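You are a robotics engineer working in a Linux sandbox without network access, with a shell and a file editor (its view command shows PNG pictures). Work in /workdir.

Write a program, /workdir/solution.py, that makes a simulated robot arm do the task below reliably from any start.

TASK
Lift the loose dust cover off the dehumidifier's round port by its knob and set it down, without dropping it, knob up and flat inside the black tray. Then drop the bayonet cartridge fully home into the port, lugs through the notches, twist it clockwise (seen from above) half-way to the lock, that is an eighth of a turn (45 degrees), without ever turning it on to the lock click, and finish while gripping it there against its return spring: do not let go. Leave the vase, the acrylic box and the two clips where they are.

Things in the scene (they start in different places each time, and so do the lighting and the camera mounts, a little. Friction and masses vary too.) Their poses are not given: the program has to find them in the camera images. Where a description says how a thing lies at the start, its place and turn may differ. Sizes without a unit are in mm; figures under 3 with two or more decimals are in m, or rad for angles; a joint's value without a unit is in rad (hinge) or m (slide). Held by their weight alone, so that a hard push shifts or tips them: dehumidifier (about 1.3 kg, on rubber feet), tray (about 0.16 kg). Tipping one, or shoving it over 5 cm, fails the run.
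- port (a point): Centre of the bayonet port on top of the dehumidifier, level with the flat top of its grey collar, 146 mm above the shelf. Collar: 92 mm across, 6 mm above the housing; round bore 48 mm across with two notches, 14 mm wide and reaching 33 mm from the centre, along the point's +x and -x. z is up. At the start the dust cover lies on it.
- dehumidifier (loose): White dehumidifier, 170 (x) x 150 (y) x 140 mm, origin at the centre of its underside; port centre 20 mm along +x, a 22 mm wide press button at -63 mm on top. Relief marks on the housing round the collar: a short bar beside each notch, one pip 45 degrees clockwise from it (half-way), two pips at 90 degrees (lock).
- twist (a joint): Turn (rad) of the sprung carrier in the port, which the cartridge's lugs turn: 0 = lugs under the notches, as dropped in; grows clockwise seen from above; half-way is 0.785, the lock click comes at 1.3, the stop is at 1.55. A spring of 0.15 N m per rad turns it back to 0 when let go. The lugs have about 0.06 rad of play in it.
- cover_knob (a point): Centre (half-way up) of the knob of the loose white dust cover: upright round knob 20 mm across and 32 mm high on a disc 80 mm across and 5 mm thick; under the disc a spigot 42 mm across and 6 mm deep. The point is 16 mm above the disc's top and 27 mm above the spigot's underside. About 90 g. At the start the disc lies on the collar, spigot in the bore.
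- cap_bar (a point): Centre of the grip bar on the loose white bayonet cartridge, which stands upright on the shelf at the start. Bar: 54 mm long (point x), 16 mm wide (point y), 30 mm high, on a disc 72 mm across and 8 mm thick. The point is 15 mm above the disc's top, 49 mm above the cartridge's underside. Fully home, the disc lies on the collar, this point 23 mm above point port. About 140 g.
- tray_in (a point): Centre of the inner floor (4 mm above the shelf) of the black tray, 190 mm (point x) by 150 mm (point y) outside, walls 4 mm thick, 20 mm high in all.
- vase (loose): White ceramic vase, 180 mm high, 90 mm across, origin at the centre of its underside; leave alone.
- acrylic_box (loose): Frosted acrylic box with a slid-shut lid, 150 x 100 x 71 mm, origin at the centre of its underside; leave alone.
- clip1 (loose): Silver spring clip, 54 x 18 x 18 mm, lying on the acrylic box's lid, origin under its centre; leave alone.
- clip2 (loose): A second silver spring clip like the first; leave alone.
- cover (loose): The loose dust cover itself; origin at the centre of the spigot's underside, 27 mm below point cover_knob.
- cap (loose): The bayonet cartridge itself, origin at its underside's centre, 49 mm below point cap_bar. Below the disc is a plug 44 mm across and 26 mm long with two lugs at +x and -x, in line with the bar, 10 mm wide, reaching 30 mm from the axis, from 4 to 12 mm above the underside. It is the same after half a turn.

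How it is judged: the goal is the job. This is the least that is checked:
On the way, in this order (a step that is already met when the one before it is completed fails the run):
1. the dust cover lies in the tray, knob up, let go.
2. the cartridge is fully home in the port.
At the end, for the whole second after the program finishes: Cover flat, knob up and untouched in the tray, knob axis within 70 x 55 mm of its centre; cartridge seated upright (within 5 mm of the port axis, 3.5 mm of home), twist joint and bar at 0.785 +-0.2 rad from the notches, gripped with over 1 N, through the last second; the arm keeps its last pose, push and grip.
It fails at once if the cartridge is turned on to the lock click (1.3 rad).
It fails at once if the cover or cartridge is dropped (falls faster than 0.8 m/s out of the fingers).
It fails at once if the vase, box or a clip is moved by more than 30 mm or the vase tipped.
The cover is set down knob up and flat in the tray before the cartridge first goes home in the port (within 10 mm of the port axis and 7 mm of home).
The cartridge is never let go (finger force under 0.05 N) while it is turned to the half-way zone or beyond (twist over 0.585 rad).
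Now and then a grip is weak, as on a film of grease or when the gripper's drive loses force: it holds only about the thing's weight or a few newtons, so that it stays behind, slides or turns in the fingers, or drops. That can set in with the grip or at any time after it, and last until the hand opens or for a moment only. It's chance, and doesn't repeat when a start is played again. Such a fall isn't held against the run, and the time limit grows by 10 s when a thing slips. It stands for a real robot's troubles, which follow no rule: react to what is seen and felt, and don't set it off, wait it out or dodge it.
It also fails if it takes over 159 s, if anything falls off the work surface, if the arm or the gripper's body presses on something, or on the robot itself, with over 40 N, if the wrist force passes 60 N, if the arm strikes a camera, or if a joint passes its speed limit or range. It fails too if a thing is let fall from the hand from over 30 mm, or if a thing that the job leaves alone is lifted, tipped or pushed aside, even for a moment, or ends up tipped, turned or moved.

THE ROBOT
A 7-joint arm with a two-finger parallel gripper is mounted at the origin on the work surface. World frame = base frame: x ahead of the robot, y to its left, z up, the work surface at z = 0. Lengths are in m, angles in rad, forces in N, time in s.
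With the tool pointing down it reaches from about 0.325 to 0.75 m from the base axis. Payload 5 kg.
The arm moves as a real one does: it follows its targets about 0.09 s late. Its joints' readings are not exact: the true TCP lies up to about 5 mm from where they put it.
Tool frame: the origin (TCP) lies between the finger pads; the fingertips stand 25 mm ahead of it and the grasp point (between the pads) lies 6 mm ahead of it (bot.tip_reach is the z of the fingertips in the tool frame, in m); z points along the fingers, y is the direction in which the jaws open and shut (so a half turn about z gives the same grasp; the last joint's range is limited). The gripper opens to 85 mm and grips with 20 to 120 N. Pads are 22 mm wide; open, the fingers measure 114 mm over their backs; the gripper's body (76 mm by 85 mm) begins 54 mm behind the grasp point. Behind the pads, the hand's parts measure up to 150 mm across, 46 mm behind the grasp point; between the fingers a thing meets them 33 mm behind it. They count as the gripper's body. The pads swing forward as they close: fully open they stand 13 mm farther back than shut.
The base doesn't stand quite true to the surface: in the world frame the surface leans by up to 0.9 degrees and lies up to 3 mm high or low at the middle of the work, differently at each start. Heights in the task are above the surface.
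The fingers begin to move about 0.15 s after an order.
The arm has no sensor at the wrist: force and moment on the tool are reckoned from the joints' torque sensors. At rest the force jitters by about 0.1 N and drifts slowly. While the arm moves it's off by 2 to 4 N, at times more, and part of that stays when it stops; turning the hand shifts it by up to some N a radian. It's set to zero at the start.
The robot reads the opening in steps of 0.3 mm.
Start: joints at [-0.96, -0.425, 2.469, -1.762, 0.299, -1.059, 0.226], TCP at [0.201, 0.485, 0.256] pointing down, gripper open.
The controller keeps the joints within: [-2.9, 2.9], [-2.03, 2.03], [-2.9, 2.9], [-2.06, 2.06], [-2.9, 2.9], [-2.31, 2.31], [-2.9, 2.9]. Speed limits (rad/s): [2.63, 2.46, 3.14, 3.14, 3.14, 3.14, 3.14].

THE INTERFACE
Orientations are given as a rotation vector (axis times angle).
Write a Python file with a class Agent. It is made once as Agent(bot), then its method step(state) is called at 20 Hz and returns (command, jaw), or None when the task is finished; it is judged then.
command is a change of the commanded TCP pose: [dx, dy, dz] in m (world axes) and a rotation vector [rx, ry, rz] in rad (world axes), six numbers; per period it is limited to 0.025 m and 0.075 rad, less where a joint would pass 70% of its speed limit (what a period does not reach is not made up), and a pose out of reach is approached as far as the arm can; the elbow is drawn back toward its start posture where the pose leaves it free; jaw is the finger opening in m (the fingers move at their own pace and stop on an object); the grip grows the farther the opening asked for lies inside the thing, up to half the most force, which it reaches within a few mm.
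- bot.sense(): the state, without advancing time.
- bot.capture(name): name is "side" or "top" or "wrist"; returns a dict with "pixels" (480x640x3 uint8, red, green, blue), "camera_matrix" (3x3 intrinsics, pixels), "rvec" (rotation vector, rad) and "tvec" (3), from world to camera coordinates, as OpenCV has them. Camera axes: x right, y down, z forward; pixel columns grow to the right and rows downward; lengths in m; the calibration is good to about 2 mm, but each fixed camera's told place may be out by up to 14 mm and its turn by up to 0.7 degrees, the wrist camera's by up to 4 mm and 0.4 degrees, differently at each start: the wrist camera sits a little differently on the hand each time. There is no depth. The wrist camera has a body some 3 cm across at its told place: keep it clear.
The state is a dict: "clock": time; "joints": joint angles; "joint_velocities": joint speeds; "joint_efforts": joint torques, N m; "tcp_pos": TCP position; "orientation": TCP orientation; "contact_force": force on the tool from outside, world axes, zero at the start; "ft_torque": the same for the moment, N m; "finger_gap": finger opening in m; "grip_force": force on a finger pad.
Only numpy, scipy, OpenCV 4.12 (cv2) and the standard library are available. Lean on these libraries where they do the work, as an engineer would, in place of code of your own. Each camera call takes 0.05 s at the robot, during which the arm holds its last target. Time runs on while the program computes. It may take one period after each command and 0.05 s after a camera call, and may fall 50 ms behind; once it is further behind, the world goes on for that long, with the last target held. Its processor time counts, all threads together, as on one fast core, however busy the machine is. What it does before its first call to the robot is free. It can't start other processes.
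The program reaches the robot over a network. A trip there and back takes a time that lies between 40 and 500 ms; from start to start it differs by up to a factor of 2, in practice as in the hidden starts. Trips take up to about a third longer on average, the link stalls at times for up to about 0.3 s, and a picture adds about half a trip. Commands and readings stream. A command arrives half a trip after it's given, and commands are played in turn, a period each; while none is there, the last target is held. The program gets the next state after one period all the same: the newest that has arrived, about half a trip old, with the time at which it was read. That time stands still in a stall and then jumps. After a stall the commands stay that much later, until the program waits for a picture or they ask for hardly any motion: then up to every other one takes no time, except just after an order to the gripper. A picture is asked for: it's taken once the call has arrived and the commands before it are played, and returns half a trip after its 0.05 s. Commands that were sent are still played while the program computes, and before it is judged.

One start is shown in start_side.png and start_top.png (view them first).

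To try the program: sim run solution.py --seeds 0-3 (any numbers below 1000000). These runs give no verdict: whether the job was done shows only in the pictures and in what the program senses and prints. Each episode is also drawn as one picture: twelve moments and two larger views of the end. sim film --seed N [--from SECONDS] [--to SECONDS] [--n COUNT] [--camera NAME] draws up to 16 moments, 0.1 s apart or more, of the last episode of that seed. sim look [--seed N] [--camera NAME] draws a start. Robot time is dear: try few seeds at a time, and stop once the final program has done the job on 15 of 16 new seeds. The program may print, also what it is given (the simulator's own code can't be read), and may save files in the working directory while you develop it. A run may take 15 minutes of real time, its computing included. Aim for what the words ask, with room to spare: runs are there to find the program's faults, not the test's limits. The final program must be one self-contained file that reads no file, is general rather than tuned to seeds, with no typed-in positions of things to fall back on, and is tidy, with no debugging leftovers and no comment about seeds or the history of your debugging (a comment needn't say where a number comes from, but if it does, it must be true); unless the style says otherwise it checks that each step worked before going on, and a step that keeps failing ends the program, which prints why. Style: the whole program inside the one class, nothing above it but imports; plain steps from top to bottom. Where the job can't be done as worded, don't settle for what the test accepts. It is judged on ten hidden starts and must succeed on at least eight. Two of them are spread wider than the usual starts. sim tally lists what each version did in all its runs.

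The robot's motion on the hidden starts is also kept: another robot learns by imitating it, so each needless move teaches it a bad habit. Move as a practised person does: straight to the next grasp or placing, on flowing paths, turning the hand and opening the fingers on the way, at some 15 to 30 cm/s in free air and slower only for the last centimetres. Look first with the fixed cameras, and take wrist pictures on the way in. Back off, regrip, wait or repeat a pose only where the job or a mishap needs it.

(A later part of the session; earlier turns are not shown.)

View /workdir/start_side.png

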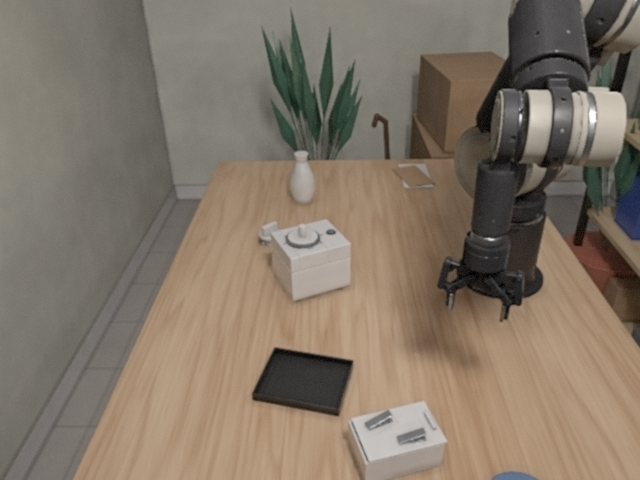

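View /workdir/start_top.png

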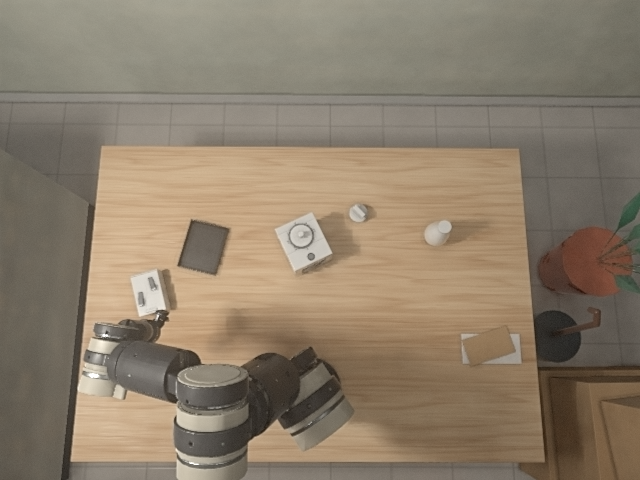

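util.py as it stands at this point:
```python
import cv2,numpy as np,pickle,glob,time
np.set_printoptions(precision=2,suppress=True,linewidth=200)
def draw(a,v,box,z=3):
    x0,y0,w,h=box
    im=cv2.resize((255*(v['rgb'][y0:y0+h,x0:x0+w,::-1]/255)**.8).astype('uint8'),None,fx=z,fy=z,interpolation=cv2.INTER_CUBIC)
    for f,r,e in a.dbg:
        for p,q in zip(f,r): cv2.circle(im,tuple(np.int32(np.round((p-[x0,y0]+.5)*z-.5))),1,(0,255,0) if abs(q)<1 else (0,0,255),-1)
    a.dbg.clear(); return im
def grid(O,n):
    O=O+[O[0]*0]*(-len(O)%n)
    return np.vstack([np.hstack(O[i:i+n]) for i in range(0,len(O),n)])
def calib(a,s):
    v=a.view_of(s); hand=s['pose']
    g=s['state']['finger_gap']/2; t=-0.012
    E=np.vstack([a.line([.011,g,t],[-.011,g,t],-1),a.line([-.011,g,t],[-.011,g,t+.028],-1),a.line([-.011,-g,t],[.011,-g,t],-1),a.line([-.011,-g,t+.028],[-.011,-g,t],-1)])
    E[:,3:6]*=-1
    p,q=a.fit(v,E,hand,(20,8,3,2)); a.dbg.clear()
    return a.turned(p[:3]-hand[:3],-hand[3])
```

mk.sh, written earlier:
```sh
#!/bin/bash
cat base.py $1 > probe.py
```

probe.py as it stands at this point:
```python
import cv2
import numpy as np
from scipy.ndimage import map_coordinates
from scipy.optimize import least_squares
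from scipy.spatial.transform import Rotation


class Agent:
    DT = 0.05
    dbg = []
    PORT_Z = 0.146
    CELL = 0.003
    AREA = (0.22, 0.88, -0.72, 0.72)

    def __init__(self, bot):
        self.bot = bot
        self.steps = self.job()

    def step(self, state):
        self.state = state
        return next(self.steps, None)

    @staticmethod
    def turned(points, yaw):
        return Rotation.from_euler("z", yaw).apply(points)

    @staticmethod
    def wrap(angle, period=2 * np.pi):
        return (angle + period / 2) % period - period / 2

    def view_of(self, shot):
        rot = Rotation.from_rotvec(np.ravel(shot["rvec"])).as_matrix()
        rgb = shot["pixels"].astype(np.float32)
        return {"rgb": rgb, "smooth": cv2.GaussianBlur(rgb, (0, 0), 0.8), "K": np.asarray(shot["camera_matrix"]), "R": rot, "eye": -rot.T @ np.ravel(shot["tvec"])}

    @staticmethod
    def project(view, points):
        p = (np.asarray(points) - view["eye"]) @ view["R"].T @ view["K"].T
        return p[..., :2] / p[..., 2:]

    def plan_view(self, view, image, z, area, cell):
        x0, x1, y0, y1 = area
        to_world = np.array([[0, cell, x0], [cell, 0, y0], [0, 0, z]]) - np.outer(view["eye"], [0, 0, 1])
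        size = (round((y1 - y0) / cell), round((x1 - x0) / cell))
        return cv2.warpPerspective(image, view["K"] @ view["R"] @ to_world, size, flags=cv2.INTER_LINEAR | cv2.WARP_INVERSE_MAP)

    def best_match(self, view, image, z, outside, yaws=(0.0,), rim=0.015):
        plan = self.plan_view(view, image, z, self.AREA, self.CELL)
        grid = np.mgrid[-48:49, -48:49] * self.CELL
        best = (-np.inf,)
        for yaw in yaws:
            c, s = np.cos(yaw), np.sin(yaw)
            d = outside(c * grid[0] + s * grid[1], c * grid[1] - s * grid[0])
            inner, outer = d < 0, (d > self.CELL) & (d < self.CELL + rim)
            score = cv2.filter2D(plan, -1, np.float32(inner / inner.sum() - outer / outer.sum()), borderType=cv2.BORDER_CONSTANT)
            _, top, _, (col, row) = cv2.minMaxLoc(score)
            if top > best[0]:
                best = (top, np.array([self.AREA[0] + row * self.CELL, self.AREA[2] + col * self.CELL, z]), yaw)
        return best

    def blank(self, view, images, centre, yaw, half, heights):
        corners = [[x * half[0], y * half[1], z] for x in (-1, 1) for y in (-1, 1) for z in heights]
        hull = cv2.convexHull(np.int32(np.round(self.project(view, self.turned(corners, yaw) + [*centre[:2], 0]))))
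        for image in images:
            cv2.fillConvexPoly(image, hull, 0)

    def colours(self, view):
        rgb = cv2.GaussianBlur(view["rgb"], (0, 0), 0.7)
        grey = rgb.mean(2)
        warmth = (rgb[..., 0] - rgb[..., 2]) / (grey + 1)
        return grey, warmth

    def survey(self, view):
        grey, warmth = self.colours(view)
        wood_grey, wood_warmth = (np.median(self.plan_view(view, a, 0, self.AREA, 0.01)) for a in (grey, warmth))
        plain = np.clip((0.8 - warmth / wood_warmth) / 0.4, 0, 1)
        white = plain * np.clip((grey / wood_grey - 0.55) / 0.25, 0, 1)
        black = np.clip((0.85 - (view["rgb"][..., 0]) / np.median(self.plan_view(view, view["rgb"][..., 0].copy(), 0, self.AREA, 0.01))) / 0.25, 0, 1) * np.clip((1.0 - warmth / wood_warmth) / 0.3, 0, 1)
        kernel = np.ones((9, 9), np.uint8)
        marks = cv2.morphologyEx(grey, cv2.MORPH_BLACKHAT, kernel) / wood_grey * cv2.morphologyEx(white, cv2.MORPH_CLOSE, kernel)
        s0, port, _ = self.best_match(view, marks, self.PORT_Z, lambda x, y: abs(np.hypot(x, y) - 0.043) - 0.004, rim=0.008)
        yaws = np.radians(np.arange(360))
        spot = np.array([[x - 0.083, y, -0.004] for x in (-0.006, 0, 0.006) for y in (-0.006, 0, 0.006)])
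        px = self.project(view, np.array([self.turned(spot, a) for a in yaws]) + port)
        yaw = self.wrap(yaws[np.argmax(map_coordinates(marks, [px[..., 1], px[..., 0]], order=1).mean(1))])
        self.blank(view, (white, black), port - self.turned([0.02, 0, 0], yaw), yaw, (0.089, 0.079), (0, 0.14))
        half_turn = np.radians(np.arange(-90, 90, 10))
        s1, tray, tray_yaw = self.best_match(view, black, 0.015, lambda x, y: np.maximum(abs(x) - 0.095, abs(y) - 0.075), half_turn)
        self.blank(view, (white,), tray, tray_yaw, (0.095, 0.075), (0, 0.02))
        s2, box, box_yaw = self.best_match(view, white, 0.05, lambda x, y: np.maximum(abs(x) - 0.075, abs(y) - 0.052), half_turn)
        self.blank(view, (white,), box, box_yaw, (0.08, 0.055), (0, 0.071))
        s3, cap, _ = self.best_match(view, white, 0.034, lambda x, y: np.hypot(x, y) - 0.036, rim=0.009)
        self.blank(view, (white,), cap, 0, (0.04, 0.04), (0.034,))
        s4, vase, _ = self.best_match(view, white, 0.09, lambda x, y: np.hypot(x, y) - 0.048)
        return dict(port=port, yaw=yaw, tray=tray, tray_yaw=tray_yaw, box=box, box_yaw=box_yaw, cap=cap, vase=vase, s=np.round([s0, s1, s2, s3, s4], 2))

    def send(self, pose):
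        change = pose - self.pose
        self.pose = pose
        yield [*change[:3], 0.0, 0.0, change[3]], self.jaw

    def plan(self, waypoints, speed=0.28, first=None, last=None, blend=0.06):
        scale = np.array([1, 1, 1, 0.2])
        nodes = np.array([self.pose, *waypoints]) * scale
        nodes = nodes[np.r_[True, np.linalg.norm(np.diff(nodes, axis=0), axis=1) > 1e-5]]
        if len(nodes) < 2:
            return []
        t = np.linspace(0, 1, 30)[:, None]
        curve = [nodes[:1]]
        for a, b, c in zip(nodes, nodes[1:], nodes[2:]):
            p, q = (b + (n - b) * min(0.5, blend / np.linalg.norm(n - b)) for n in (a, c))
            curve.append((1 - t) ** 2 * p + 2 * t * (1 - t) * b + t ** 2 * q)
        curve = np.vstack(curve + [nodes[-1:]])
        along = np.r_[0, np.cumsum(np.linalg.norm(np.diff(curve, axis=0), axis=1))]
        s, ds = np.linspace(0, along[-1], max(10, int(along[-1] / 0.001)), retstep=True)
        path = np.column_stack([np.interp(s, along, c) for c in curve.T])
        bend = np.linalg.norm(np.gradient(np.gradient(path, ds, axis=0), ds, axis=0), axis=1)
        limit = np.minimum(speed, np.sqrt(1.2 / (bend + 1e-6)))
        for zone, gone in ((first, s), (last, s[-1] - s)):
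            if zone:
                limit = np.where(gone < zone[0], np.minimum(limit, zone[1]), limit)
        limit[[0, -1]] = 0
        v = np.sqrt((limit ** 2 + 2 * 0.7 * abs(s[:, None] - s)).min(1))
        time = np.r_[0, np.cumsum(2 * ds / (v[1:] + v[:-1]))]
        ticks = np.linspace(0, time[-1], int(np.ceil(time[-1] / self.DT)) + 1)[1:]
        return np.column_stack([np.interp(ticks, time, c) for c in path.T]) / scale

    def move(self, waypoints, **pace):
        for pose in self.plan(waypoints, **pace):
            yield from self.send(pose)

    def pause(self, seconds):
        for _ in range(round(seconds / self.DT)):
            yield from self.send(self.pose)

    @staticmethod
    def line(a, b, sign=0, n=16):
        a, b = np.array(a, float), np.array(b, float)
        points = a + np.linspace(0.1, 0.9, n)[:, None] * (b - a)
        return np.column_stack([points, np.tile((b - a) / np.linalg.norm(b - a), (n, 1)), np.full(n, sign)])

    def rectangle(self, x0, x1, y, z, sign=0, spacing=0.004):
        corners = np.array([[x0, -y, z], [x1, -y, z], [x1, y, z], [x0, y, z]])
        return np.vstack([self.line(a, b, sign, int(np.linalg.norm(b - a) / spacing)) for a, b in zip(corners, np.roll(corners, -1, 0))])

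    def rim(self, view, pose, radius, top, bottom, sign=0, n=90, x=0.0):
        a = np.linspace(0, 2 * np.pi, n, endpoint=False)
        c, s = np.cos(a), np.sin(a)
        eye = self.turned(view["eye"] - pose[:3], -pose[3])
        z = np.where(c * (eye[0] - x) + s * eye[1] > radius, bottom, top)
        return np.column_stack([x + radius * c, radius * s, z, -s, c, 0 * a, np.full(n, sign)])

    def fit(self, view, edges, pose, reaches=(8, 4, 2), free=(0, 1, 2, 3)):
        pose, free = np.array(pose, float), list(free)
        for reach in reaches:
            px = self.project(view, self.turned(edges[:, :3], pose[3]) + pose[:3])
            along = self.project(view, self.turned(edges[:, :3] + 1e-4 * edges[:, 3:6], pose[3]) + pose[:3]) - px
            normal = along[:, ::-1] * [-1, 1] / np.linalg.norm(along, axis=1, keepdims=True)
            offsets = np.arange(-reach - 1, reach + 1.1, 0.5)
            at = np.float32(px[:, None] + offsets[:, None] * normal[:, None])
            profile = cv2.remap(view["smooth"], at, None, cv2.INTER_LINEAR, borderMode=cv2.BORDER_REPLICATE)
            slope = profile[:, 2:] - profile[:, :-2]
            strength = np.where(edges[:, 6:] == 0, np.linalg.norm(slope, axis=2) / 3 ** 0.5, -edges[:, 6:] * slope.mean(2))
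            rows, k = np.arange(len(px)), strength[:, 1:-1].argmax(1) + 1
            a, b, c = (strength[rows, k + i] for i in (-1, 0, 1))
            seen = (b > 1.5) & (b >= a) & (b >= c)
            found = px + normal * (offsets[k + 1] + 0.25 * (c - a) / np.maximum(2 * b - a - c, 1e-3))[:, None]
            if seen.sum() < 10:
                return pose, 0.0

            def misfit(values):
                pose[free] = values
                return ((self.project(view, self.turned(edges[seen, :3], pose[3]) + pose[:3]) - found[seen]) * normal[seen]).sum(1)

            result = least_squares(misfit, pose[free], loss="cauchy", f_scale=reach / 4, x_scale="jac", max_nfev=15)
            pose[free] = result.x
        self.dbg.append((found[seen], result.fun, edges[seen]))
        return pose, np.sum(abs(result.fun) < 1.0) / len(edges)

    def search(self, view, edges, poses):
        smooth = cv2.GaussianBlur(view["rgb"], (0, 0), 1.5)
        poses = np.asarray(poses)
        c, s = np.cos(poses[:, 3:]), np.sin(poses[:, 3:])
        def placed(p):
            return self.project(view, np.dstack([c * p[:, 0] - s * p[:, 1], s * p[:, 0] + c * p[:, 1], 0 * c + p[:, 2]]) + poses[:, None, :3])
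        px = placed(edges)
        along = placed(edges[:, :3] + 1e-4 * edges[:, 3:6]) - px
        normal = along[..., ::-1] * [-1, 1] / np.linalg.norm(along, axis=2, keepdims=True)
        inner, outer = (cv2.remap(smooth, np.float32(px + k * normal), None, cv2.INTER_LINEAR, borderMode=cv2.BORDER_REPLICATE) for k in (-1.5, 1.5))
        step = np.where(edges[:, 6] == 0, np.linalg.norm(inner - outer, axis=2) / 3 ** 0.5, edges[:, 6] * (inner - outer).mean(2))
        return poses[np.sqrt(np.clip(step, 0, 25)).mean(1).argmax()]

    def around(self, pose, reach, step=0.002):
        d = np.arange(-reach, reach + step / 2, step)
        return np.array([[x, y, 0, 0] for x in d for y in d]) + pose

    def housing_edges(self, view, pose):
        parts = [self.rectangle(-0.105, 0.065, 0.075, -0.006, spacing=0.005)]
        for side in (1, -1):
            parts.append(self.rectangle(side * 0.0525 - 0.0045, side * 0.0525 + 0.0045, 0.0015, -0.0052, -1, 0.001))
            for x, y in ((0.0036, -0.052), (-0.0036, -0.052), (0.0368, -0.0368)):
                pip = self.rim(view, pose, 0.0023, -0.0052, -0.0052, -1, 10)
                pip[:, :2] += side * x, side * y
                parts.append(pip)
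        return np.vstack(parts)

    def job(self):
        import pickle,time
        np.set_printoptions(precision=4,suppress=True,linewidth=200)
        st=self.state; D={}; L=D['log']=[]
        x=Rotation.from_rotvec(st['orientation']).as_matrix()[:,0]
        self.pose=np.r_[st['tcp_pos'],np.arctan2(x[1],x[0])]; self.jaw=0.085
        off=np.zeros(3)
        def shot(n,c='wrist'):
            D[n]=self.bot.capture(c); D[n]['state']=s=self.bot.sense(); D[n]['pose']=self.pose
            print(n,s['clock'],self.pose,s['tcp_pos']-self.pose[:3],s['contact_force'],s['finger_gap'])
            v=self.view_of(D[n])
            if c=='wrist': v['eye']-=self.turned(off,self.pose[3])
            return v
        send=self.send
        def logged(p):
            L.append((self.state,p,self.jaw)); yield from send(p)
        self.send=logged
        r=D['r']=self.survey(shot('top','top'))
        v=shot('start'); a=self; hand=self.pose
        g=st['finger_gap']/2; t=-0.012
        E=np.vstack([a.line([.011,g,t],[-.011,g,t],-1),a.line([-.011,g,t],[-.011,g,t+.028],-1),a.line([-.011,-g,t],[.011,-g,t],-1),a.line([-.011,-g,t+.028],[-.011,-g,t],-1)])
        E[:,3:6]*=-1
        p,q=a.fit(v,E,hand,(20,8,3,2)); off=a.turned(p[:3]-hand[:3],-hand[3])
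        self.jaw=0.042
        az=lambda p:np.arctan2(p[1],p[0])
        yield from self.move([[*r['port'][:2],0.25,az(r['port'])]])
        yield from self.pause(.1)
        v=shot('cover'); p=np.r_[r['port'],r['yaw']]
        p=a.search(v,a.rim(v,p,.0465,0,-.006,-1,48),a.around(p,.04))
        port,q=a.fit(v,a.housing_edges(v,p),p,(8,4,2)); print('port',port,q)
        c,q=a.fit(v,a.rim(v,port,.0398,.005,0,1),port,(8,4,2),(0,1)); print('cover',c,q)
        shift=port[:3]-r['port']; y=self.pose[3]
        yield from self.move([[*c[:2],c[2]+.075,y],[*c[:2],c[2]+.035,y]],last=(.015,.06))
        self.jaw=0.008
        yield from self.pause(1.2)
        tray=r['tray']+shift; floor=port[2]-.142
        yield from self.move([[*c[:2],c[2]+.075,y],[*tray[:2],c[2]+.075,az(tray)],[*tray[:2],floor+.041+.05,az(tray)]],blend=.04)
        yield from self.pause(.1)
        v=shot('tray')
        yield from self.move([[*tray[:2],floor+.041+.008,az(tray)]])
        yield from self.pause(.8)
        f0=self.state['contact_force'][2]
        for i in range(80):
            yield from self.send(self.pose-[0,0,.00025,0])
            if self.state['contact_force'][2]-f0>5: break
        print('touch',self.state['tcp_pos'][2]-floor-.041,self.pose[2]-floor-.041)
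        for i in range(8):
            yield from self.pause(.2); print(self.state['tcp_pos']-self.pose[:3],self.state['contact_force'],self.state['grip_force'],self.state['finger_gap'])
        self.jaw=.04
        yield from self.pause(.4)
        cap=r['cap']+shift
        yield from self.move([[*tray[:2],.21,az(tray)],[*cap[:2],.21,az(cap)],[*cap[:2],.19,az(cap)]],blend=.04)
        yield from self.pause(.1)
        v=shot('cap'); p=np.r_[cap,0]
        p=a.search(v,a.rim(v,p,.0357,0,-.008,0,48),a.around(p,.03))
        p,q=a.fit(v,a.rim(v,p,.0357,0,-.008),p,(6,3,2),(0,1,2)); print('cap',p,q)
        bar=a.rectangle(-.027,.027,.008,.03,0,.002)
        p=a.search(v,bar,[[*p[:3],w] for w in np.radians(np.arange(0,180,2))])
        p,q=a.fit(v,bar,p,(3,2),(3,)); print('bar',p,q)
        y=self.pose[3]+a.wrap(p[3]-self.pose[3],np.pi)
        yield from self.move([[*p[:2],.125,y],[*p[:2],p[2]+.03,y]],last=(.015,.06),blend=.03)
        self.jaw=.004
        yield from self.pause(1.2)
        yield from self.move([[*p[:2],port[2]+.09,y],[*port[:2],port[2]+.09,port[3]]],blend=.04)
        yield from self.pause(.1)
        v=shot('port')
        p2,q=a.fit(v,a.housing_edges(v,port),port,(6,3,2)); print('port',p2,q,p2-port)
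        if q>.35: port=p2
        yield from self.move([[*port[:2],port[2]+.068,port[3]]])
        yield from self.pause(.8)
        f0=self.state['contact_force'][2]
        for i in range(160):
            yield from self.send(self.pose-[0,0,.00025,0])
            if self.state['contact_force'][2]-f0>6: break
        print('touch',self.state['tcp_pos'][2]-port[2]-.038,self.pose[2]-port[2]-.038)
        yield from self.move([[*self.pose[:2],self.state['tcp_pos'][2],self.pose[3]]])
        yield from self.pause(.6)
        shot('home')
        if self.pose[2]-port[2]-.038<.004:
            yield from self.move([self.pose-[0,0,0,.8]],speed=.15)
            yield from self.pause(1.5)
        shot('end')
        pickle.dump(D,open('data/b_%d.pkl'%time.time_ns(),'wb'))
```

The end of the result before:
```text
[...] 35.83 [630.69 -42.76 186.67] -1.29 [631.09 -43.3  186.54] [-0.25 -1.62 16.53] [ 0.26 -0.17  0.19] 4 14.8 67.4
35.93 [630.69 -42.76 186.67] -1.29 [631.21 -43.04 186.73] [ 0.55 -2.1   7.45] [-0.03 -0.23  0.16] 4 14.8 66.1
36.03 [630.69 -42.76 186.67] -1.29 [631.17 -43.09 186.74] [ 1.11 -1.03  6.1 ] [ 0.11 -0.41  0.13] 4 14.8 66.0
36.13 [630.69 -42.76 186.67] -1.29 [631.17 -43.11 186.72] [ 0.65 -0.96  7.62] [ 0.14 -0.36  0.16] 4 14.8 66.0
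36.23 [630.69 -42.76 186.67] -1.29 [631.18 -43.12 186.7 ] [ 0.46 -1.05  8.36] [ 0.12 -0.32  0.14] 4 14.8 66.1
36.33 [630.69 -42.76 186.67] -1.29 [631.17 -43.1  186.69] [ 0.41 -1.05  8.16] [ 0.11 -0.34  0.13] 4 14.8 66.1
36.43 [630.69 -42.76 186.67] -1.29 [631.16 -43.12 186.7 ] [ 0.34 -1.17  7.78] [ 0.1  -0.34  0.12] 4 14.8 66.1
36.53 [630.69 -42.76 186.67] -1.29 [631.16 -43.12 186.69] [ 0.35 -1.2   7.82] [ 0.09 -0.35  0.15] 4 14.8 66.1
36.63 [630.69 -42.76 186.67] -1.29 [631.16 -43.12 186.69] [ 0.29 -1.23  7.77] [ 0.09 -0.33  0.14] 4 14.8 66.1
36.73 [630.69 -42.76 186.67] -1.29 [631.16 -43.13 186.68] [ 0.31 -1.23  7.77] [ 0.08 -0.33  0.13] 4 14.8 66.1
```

```bash
cd /workdir; python3 - <<'E'
s=open('p2.txt').read()
s=s.replace("""        self.jaw=0.008
        yield from self.pause(1.2)
""","""        for j in (.026,.023,.021,.020,.0195,.019,.0185,.018,.017,.016):
            self.jaw=j
            yield from self.pause(.9); print(j,self.state['finger_gap'],self.state['grip_force'],self.state['contact_force'])
""").replace("c[2]+.035","c[2]+.038").replace(".041",".044")
i=s.index("        yield from self.pause(.8)\n        f0"); k=s.index("        self.jaw=.04\n")
s=s[:i]+"""        for j in (.017,.018,.0185,.019,.0193):
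            self.jaw=j
            yield from self.pause(.9); print(j,self.state['finger_gap'],self.state['grip_force'],self.state['contact_force'])
        f0=self.state['contact_force'][2]
        for i in range(80):
            yield from self.send(self.pose-[0,0,.00025,0])
            if self.state['contact_force'][2]-f0>4: break
        for i in range(14):
            yield from self.pause(.05); print(self.state['tcp_pos'][2]-floor-.044,self.state['contact_force'],self.state['grip_force'],self.state['finger_gap'])
"""+s[k:]
s=s.replace("""        self.jaw=.004
        yield from self.pause(1.2)
""","""        for j in (.022,.019,.017,.0165,.016,.0155,.015,.014,.013,.012):
            self.jaw=j
            yield from self.pause(.9); print(j,self.state['finger_gap'],self.state['grip_force'],self.state['contact_force'])
""").replace("p[2]+.03,y","p[2]+.033,y").replace("port[2]+.09","port[2]+.093").replace(".068",".071").replace(".038,self",".041,self").replace("-.038","-.041")
s=s.replace("""        yield from self.pause(.8)
        f0""","""        self.jaw=.0155
        yield from self.pause(1.2); print(self.state['grip_force'])
        f0""").replace("""        yield from self.move([[*self.pose[:2],self.state""","""        for i in range(14):
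            yield from self.pause(.05); print(self.state['tcp_pos'][2]-port[2]-.041,self.state['contact_force'],self.state['grip_force'],self.state['finger_gap'])
        yield from self.move([[*self.pose[:2],self.state""").replace("shot('home')","shot('home'); self.jaw=.012; yield from self.pause(.5)").replace("-f0>6","-f0>4")
open('p3.txt','w').write(s)
E
bash mk.sh p3.txt; sim run probe.py --seeds 0-1
```

```text
seed 0: stopped at 54.98 s: the force at the wrist passed 60 N (54.98 s, 0.17 s of it while the program computed)
  peaks (forces smoothed over 0.04 s; joint_speed as a share of its limit): {'wrist_N': 61.29, 'joint_speed': 0.38}
  printed:
    top 0.5583 [0.2009 0.4849 0.2561 1.1781] [-0.  0.  0.] [-0.0879 -0.1869  0.0184] 0.085408
    start 1.475 [0.2009 0.4849 0.2561 1.1781] [0. 0. 0.] [ 0.0312 -0.1671 -0.0008] 0.085408
    cover 5.1333 [ 0.556  -0.012   0.25   -0.0216] [0.0002 0.0027 0.0015] [ 2.7087 -3.995  -1.1834] 0.042075999999999995
    port [ 0.5461 -0.0142  0.1482 -0.5794] 0.6869565217391305
    cover [ 0.5451 -0.0143  0.1482 -0.5794] 0.7333333333333333
    0.026 0.026062 0.0 [ 2.626  -2.5799 -0.8769]
    0.023 0.022921999999999998 0.0 [ 2.9782 -2.5485 -1.1596]
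    0.021 0.021037999999999998 0.12789102271199226 [ 3.0514 -2.8146 -0.9817]
    0.02 0.020096 1.4440923370420933 [ 2.9145 -2.8746 -0.8224]
    0.0195 0.019782 8.091356009244919 [ 2.6271 -3.0281  0.9579]
    0.019 0.019468 17.126498222351074 [ 2.4408 -3.293   2.9848]
    0.0185 0.019154 26.80052250623703 [ 2.6069 -3.1517  4.6881]
    0.018 0.01884 36.82552635669708 [ 2.7535 -2.9346  6.1643]
    0.017 0.018212 57.5030779838562 [ 1.5242 -2.9427  8.508 ]
    0.016 0.018212 58.283679485321045 [ 1.474  -2.8738  9.2085]
    tray 18.1417 [ 0.5521 -0.3412  0.1002 -0.5535] [ 0.0014 -0.0002  0.0033] [ 4.3807 -5.6484 -0.3049] 0.018212
    0.017 0.018212 58.625319600105286 [ 4.3667 -5.557  -1.0681]
    0.018 0.018212 55.742395520210266 [ 3.9444 -5.4246 -0.55  ]
    0.0185 0.018526 39.8617547750473 [ 3.9601 -5.3781 -0.5062]
    0.019 0.019154 24.742282927036285 [ 3.9931 -5.2395 -0.5811]
    0.0193 0.019468 16.21982753276825 [ 4.094  -5.236  -0.5782]
    -0.0011479636839971732 [ 1.147  -2.6254 14.9644] 17.621322870254517 0.019468
    -0.0011597788075256507 [ 0.78   -2.7233 16.3621] 17.733103036880493 0.019468
    -0.001190355128429181 [-0.0201 -1.6599 20.9762] 18.048320710659027 0.019468
    -0.0012333395760991683 [-1.1578 -0.3627 27.8146] 18.59629601240158 0.019468
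    -0.0012681656514240414 [-1.9945  0.5986 32.3724] 18.97305339574814 0.019468
    -0.0013312062126923582 [-3.1839  0.9734 34.4849] 19.1676726937294 0.019468
    -0.00146174914522567 [-1.1886 -1.1874 33.81  ] 19.162840247154236 0.019468
    -0.0016071836279000981 [-0.8417 -1.2868 36.5508] 19.417668879032135 0.019468
    -0.0017858123004041299 [ 0.3233 -1.8729 35.5204] 19.395810663700104 0.019468
    -0.0019691563273329105 [-0.4851 -1.7862 40.0456] 19.83531028032303 0.019468
    -0.0021942451892770776 [ 2.2042 -2.4048 33.228 ] 19.50148433446884 0.019468
    -0.0023765926686867347 [ 2.4456 -1.9567 39.1813] 20.104265213012695 0.019468
    -0.0024939951124561474 [ 1.6396 -2.5617 35.0184] 19.80490654706955 0.019468
    -0.0025459157825079085 [ 2.3556 -2.6976 33.4262] 19.73475068807602 0.019468
    cap 31.0833 [0.5941 0.2318 0.19   0.3721] [ 0.0004 -0.0005  0.0014] [ 2.1873 -2.2127  0.2769] 0.039878
    cap [0.5935 0.2304 0.0371 0.    ] 0.8777777777777778
    bar [0.5935 0.2304 0.0371 1.7487] 0.5857142857142857
    0.022 0.02198 0.0 [-3.399   0.6514 -0.7606]
    0.019 0.019154 0.0 [-3.2881 -0.1305  0.3173]
    0.017 0.016956 0.052882509771734476 [-3.0086 -0.462   0.1131]
    0.0165 0.016642 0.23215878289192915 [-2.8839 -0.2691  0.1774]
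    0.016 0.016014 2.5525280088186264 [-2.8096 -0.4316  1.048 ]
    0.0155 0.0157 13.514110296964645 [-2.8059 -1.0596  4.1869]
    0.015 0.0157 26.51230126619339 [-3.3489 -0.6955  6.8324]
    0.014 0.015071999999999999 52.27927565574646 [-3.9272 -0.6823  8.4675]
    0.013 0.015071999999999999 59.14821982383728 [-3.9421 -0.1623  9.2026]
    0.012 0.015071999999999999 59.1494357585907 [-3.8227 -0.0724  9.1135]
    port 45.75 [ 0.5461 -0.0142  0.2412 -0.5794] [0.0003 0.0011 0.0009] [ 2.6645 -6.0652 -1.7143] 0.015071999999999999
    port [ 0.5459 -0.0128  0.1482 -0.5863] 0.5565217391304348 [-0.0002  0.0013  0.     -0.007 ]
    23.16601574420929
    touch -0.001048313655545273 -0.0052500000000000255
    -0.0011691822876546062 [  4.2274 -13.2943  14.0756] 25.128510296344757 0.0157
    -0.0012842771167283704 [  3.39   -13.8579  16.6646] 25.46602427959442 0.0157
    -0.0014255922188154344 [  2.6199 -14.6578  19.5066] 25.804464519023895 0.0157
    -0.0015666485896990087 [  2.1533 -15.1194  23.3082] 26.376318633556366 0.0157
    -0.0017114747036036035 [  1.4997 -15.7482  27.5451] 26.993467211723328 0.0157
    -0.00182673868165769 [ -0.218  -15.0632  36.523 ] 28.353384733200073 0.0157
seed 1: ran (58.48 s, 0.16 s of it while the program computed)
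  peaks (forces smoothed over 0.04 s; joint_speed as a share of its limit): {'wrist_N': 45.37, 'joint_speed': 0.28}
  printed:
    top 0.45 [0.2009 0.4847 0.256  1.178 ] [0. 0. 0.] [-0.018   0.0662  0.0515] 0.085408
    start 1.2417 [0.2009 0.4847 0.256  1.178 ] [ 0.0001 -0.      0.    ] [-0.003  -0.1154  0.095 ] 0.085408
    cover 4.6333 [0.64   0.093  0.25   0.1443] [-0.      0.0027  0.0029] [-3.3407  0.1487 -0.3183] 0.042075999999999995
    port [0.6552 0.0674 0.1462 0.5418] 0.6043478260869565
    cover [0.6554 0.0678 0.1462 0.5418] 0.6666666666666666
    0.026 0.026062 0.0 [-5.076   1.0072 -0.1974]
    0.023 0.022921999999999998 0.0 [-3.8878  1.2171 -0.1374]
    0.021 0.021037999999999998 0.20154316909611225 [-3.6979  0.6542  0.3769]
    0.02 0.020096 0.18102649395586923 [-3.9924  0.7543  0.2289]
    0.0195 0.019782 7.327854484319687 [-4.296   0.982   1.3097]
    0.019 0.019468 16.17514282464981 [-3.7005  1.0216  3.54  ]
    0.0185 0.019154 25.6152480840683 [-4.1389  0.8448  5.5188]
    0.018 0.01884 35.34021198749542 [-4.102   0.7952  6.4402]
    0.017 0.018212 55.36016643047333 [-4.5058  0.9611  8.2204]
    0.016 0.018212 58.33341300487518 [-4.5612  0.9301  8.0905]
    tray 17.2667 [0.5442 0.3224 0.0982 0.5349] [0.0008 0.0016 0.0032] [-2.1713  1.4683 -0.6253] 0.018212
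    0.017 0.018212 58.54316532611847 [-1.224  -0.3997 -0.7676]
    0.018 0.018212 52.818326354026794 [-0.7658 -1.6335 -1.1734]
    0.0185 0.018526 37.734535932540894 [-1.2135 -1.816  -1.737 ]
    0.019 0.019154 23.36417019367218 [-1.2338 -2.1677 -1.5567]
    0.0193 0.019468 15.256162583827972 [-1.2021 -2.1789 -1.4765]
    0.0011385958035935173 [-5.6257  0.6515 22.6198] 17.229140996932983 0.019468
    0.0011176204332184816 [-6.5563 -0.7395 26.0385] 17.482989728450775 0.019468
    0.0011115515569739276 [-7.8366 -1.481  27.3346] 17.590176165103912 0.019468
    0.0010725231833780477 [-9.4693 -1.6459 32.3593] 17.973623871803284 0.019468
    0.0010218151545854995 [-11.4505  -1.5888  40.2858] 18.633413314819336 0.019468
    0.0009004315804164581 [-11.3938  -3.2849  37.0297] 18.417298793792725 0.019468
    0.0007291548242328791 [-10.8204  -2.7027  40.1814] 18.770340085029602 0.019468
    0.0005237476470653715 [-10.1394  -1.5886  36.3242] 18.49870651960373 0.019468
    0.0002652493382810858 [-7.2478  0.2939 34.0456] 18.532139360904694 0.019468
    9.352542632729693e-05 [-7.4331 -0.6064 37.7203] 18.887793123722076 0.019468
    4.462518145731398e-05 [-10.0784  -1.5797  44.7774] 19.44344401359558 0.019468
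    4.211167350937767e-05 [-10.4665  -1.9468  44.5566] 19.459680318832397 0.019468
    5.6265730134757996e-05 [-10.5096  -1.9365  44.413 ] 19.45769101381302 0.019468
    4.393600621393351e-05 [-10.5136  -1.9859  44.4758] 19.45774734020233 0.019468
    cap 29.3167 [ 0.5592 -0.2596  0.19   -0.4346] [0.001  0.0025 0.0013] [-4.39    2.6501 -0.1637] 0.039878
    cap [ 0.557  -0.2634  0.0315  0.    ] 0.9
    bar [ 0.557  -0.2634  0.0315  3.0191] 0.5285714285714286
    0.022 0.02198 0.0 [-3.0646  0.3919 -0.1191]
    0.019 0.019154 0.0 [-3.8243  0.5168 -0.1293]
    0.017 0.016956 0.028463975759223104 [-3.9659  0.5502 -0.2498]
    0.0165 0.016642 0.23936541751027107 [-3.8226  0.1242 -0.093 ]
    0.016 0.016014 4.118060320615768 [-4.0897  0.0816  2.3023]
    0.0155 0.0157 14.598203301429749 [-5.0603  0.3012  8.6256]
    0.015 0.0157 27.330743372440338 [-6.3531  0.7849 15.9894]
    0.014 0.015071999999999999 53.88023257255554 [-8.5833  1.7812 26.8989]
    0.013 0.015071999999999999 58.49518954753876 [-8.8539  1.8889 28.6681]
    0.012 0.015071999999999999 58.49597096443176 [-8.8984  1.9378 28.7228]
    port 42.5583 [0.6552 0.0674 0.2392 0.5418] [ 0.0002 -0.0003  0.0014] [-2.1398  0.6076 -2.384 ] 0.015071999999999999
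    port [0.6547 0.067  0.1441 0.5364] 0.5260869565217391 [-0.0004 -0.0004 -0.0021 -0.0054]
    23.739433586597443
    touch -0.0013855923097218434 -0.004000000000000024
    -0.0015316268205631464 [-2.0329 -0.987   9.931 ] 24.893349409103394 0.0157
    -0.0015950521708823426 [-3.428  -0.3392 14.2477] 25.456184148788452 0.0157
    -0.0016200234437963798 [-4.4506 -0.5141 18.1593] 25.99576324224472 0.0157
    -0.001673167041003558 [-6.0654 -0.1438 22.6991] 26.56517207622528 0.0157
    -0.0016806198408191517 [-7.0797  0.1238 26.0629] 26.965166330337524 0.0157
    -0.0017471308399316585 [-8.4073 -0.0147 31.1602] 27.5739848613739 0.0157
    -0.0017663009509022096 [-9.5503  0.1108 34.8956] 28.003467321395874 0.0157
    -0.00181099889303981 [-10.9305   0.0502  38.3761] 28.452448546886444 0.0157
    -0.0018447578711784304 [-12.2683   0.9225  44.2412] 29.19608563184738 0.0157
    -0.0018555901235820446 [-12.5157   0.5379  44.2685] 29.170310497283936 0.0157
    -0.0018539742523705424 [-12.6963   0.3799  44.3688] 29.21228438615799 0.0157
    -0.001851285620695274 [-12.7695   0.4714  44.3668] 29.215329587459564 0.0157
    -0.0018601506265262177 [-12.821    0.4598  44.3649] 29.214935302734375 0.0157
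    -0.0018543095292641795 [-12.7864   0.4584  44.3771] 29.21441674232483 0.0157
    home 53.05 [0.6547 0.067  0.1832 0.5364] [0.0002 0.0001 0.0002] [-3.2586 -0.5847 13.7134] 0.0157
    end 56.9833 [ 0.6547  0.067   0.1832 -0.2636] [0.0006 0.0004 0.0004] [-0.7406  1.9586  7.2722] 0.015071999999999999
seed 0 drawn, picture: /workdir/pics/film_13_0.png
seed 1 drawn, picture: /workdir/pics/film_13_1.png
2 run
```

```bash
cd /workdir; cat > t_w3.py <<'E'
from util import *
from probe import *
a=Agent.__new__(Agent)
O=[]
for f in sorted(glob.glob('data/b_*')):
    D=pickle.load(open(f,'rb')); off=calib(a,D['start']); print('off',off*1000)
    def V(k):
        s=D[k]; v=a.view_of(s); v['eye']-=a.turned(off,s['pose'][3])
        hand=s['pose'].copy(); hand[:3]=v['eye']+a.turned(off,hand[3])-a.turned([.0785,.02165,.1173],hand[3]); return v,hand
    v,hand=V('cover'); p=np.r_[D['r']['port'],D['r']['yaw']]
    p=a.search(v,a.rim(v,p,.0465,0,-.006,-1,48),a.around(p,.04))
    port,q=a.fit(v,a.housing_edges(v,p),p,(8,4,2)); print('port',port*1000,q); O.append(draw(a,v,(160,90,360,330),2))
    for k in ('port','home','end'):
        v,hand=V(k)
        p2,q=a.fit(v,a.housing_edges(v,port),port,(6,3,2)); print(k,(p2-port)*1000,q)
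        p=hand-[0,0,.031,0]; E=a.rim(v,p,.0357,0,-.008,n=150); E=E[E[:,0]>-.012]
        c,q=a.fit(v,E,p,(10,5,2),(0,1,2)); print('   hand',a.turned(c[:3]-hand[:3],-hand[3])*1000,q,' rel port',a.turned(c[:3]-p2[:3],-p2[3])*1000)
        if k!='home': O.append(draw(a,v,(180,110,360,330),2))
        a.dbg.clear()
cv2.imwrite('m.png',grid(O,3))
E
python3 t_w3.py
```

View /workdir/m.png

```text
off [-2.52 -0.07  0.55]
port [ 630.63  -43.38  146.92 -491.47] 0.6173913043478261
port [ 0.06  0.62 -0.63  0.05] 0.5043478260869565
   hand [  0.81  -0.28 -31.99] 0.8901098901098901  rel port [ 1.46 -2.05 57.52]
home [0.16 0.11 0.53 0.9 ] 0.48695652173913045
   hand [ -1.01  -0.24 -30.82] 0.5054945054945055  rel port [-1.03  0.05  8.24]
end [ 0.55  1.17 -1.26 -7.15] 0.4434782608695652
   hand [  0.51  -0.34 -32.86] 0.7912087912087912  rel port [ 0.46 -1.36  8.25]
off [-1.02  3.22  1.45]
port [655.16  67.44 146.18 541.77] 0.6043478260869565
port [-0.44 -0.41 -2.1  -5.41] 0.5260869565217391
   hand [  0.39  -0.33 -30.54] 0.8791208791208791  rel port [ 1.06  0.01 63.18]
home [-0.02 -0.22 -0.93 -3.67] 0.40869565217391307
   hand [ -1.06  -0.07 -29.88] 0.4835164835164835  rel port [-1.33 -0.04  8.37]
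end [ 0.35  0.14  0.59 -3.51] 0.4217391304347826
   hand [ -1.12  -0.33 -30.53] 0.5274725274725275  rel port [-1.34  0.58  6.41]
```

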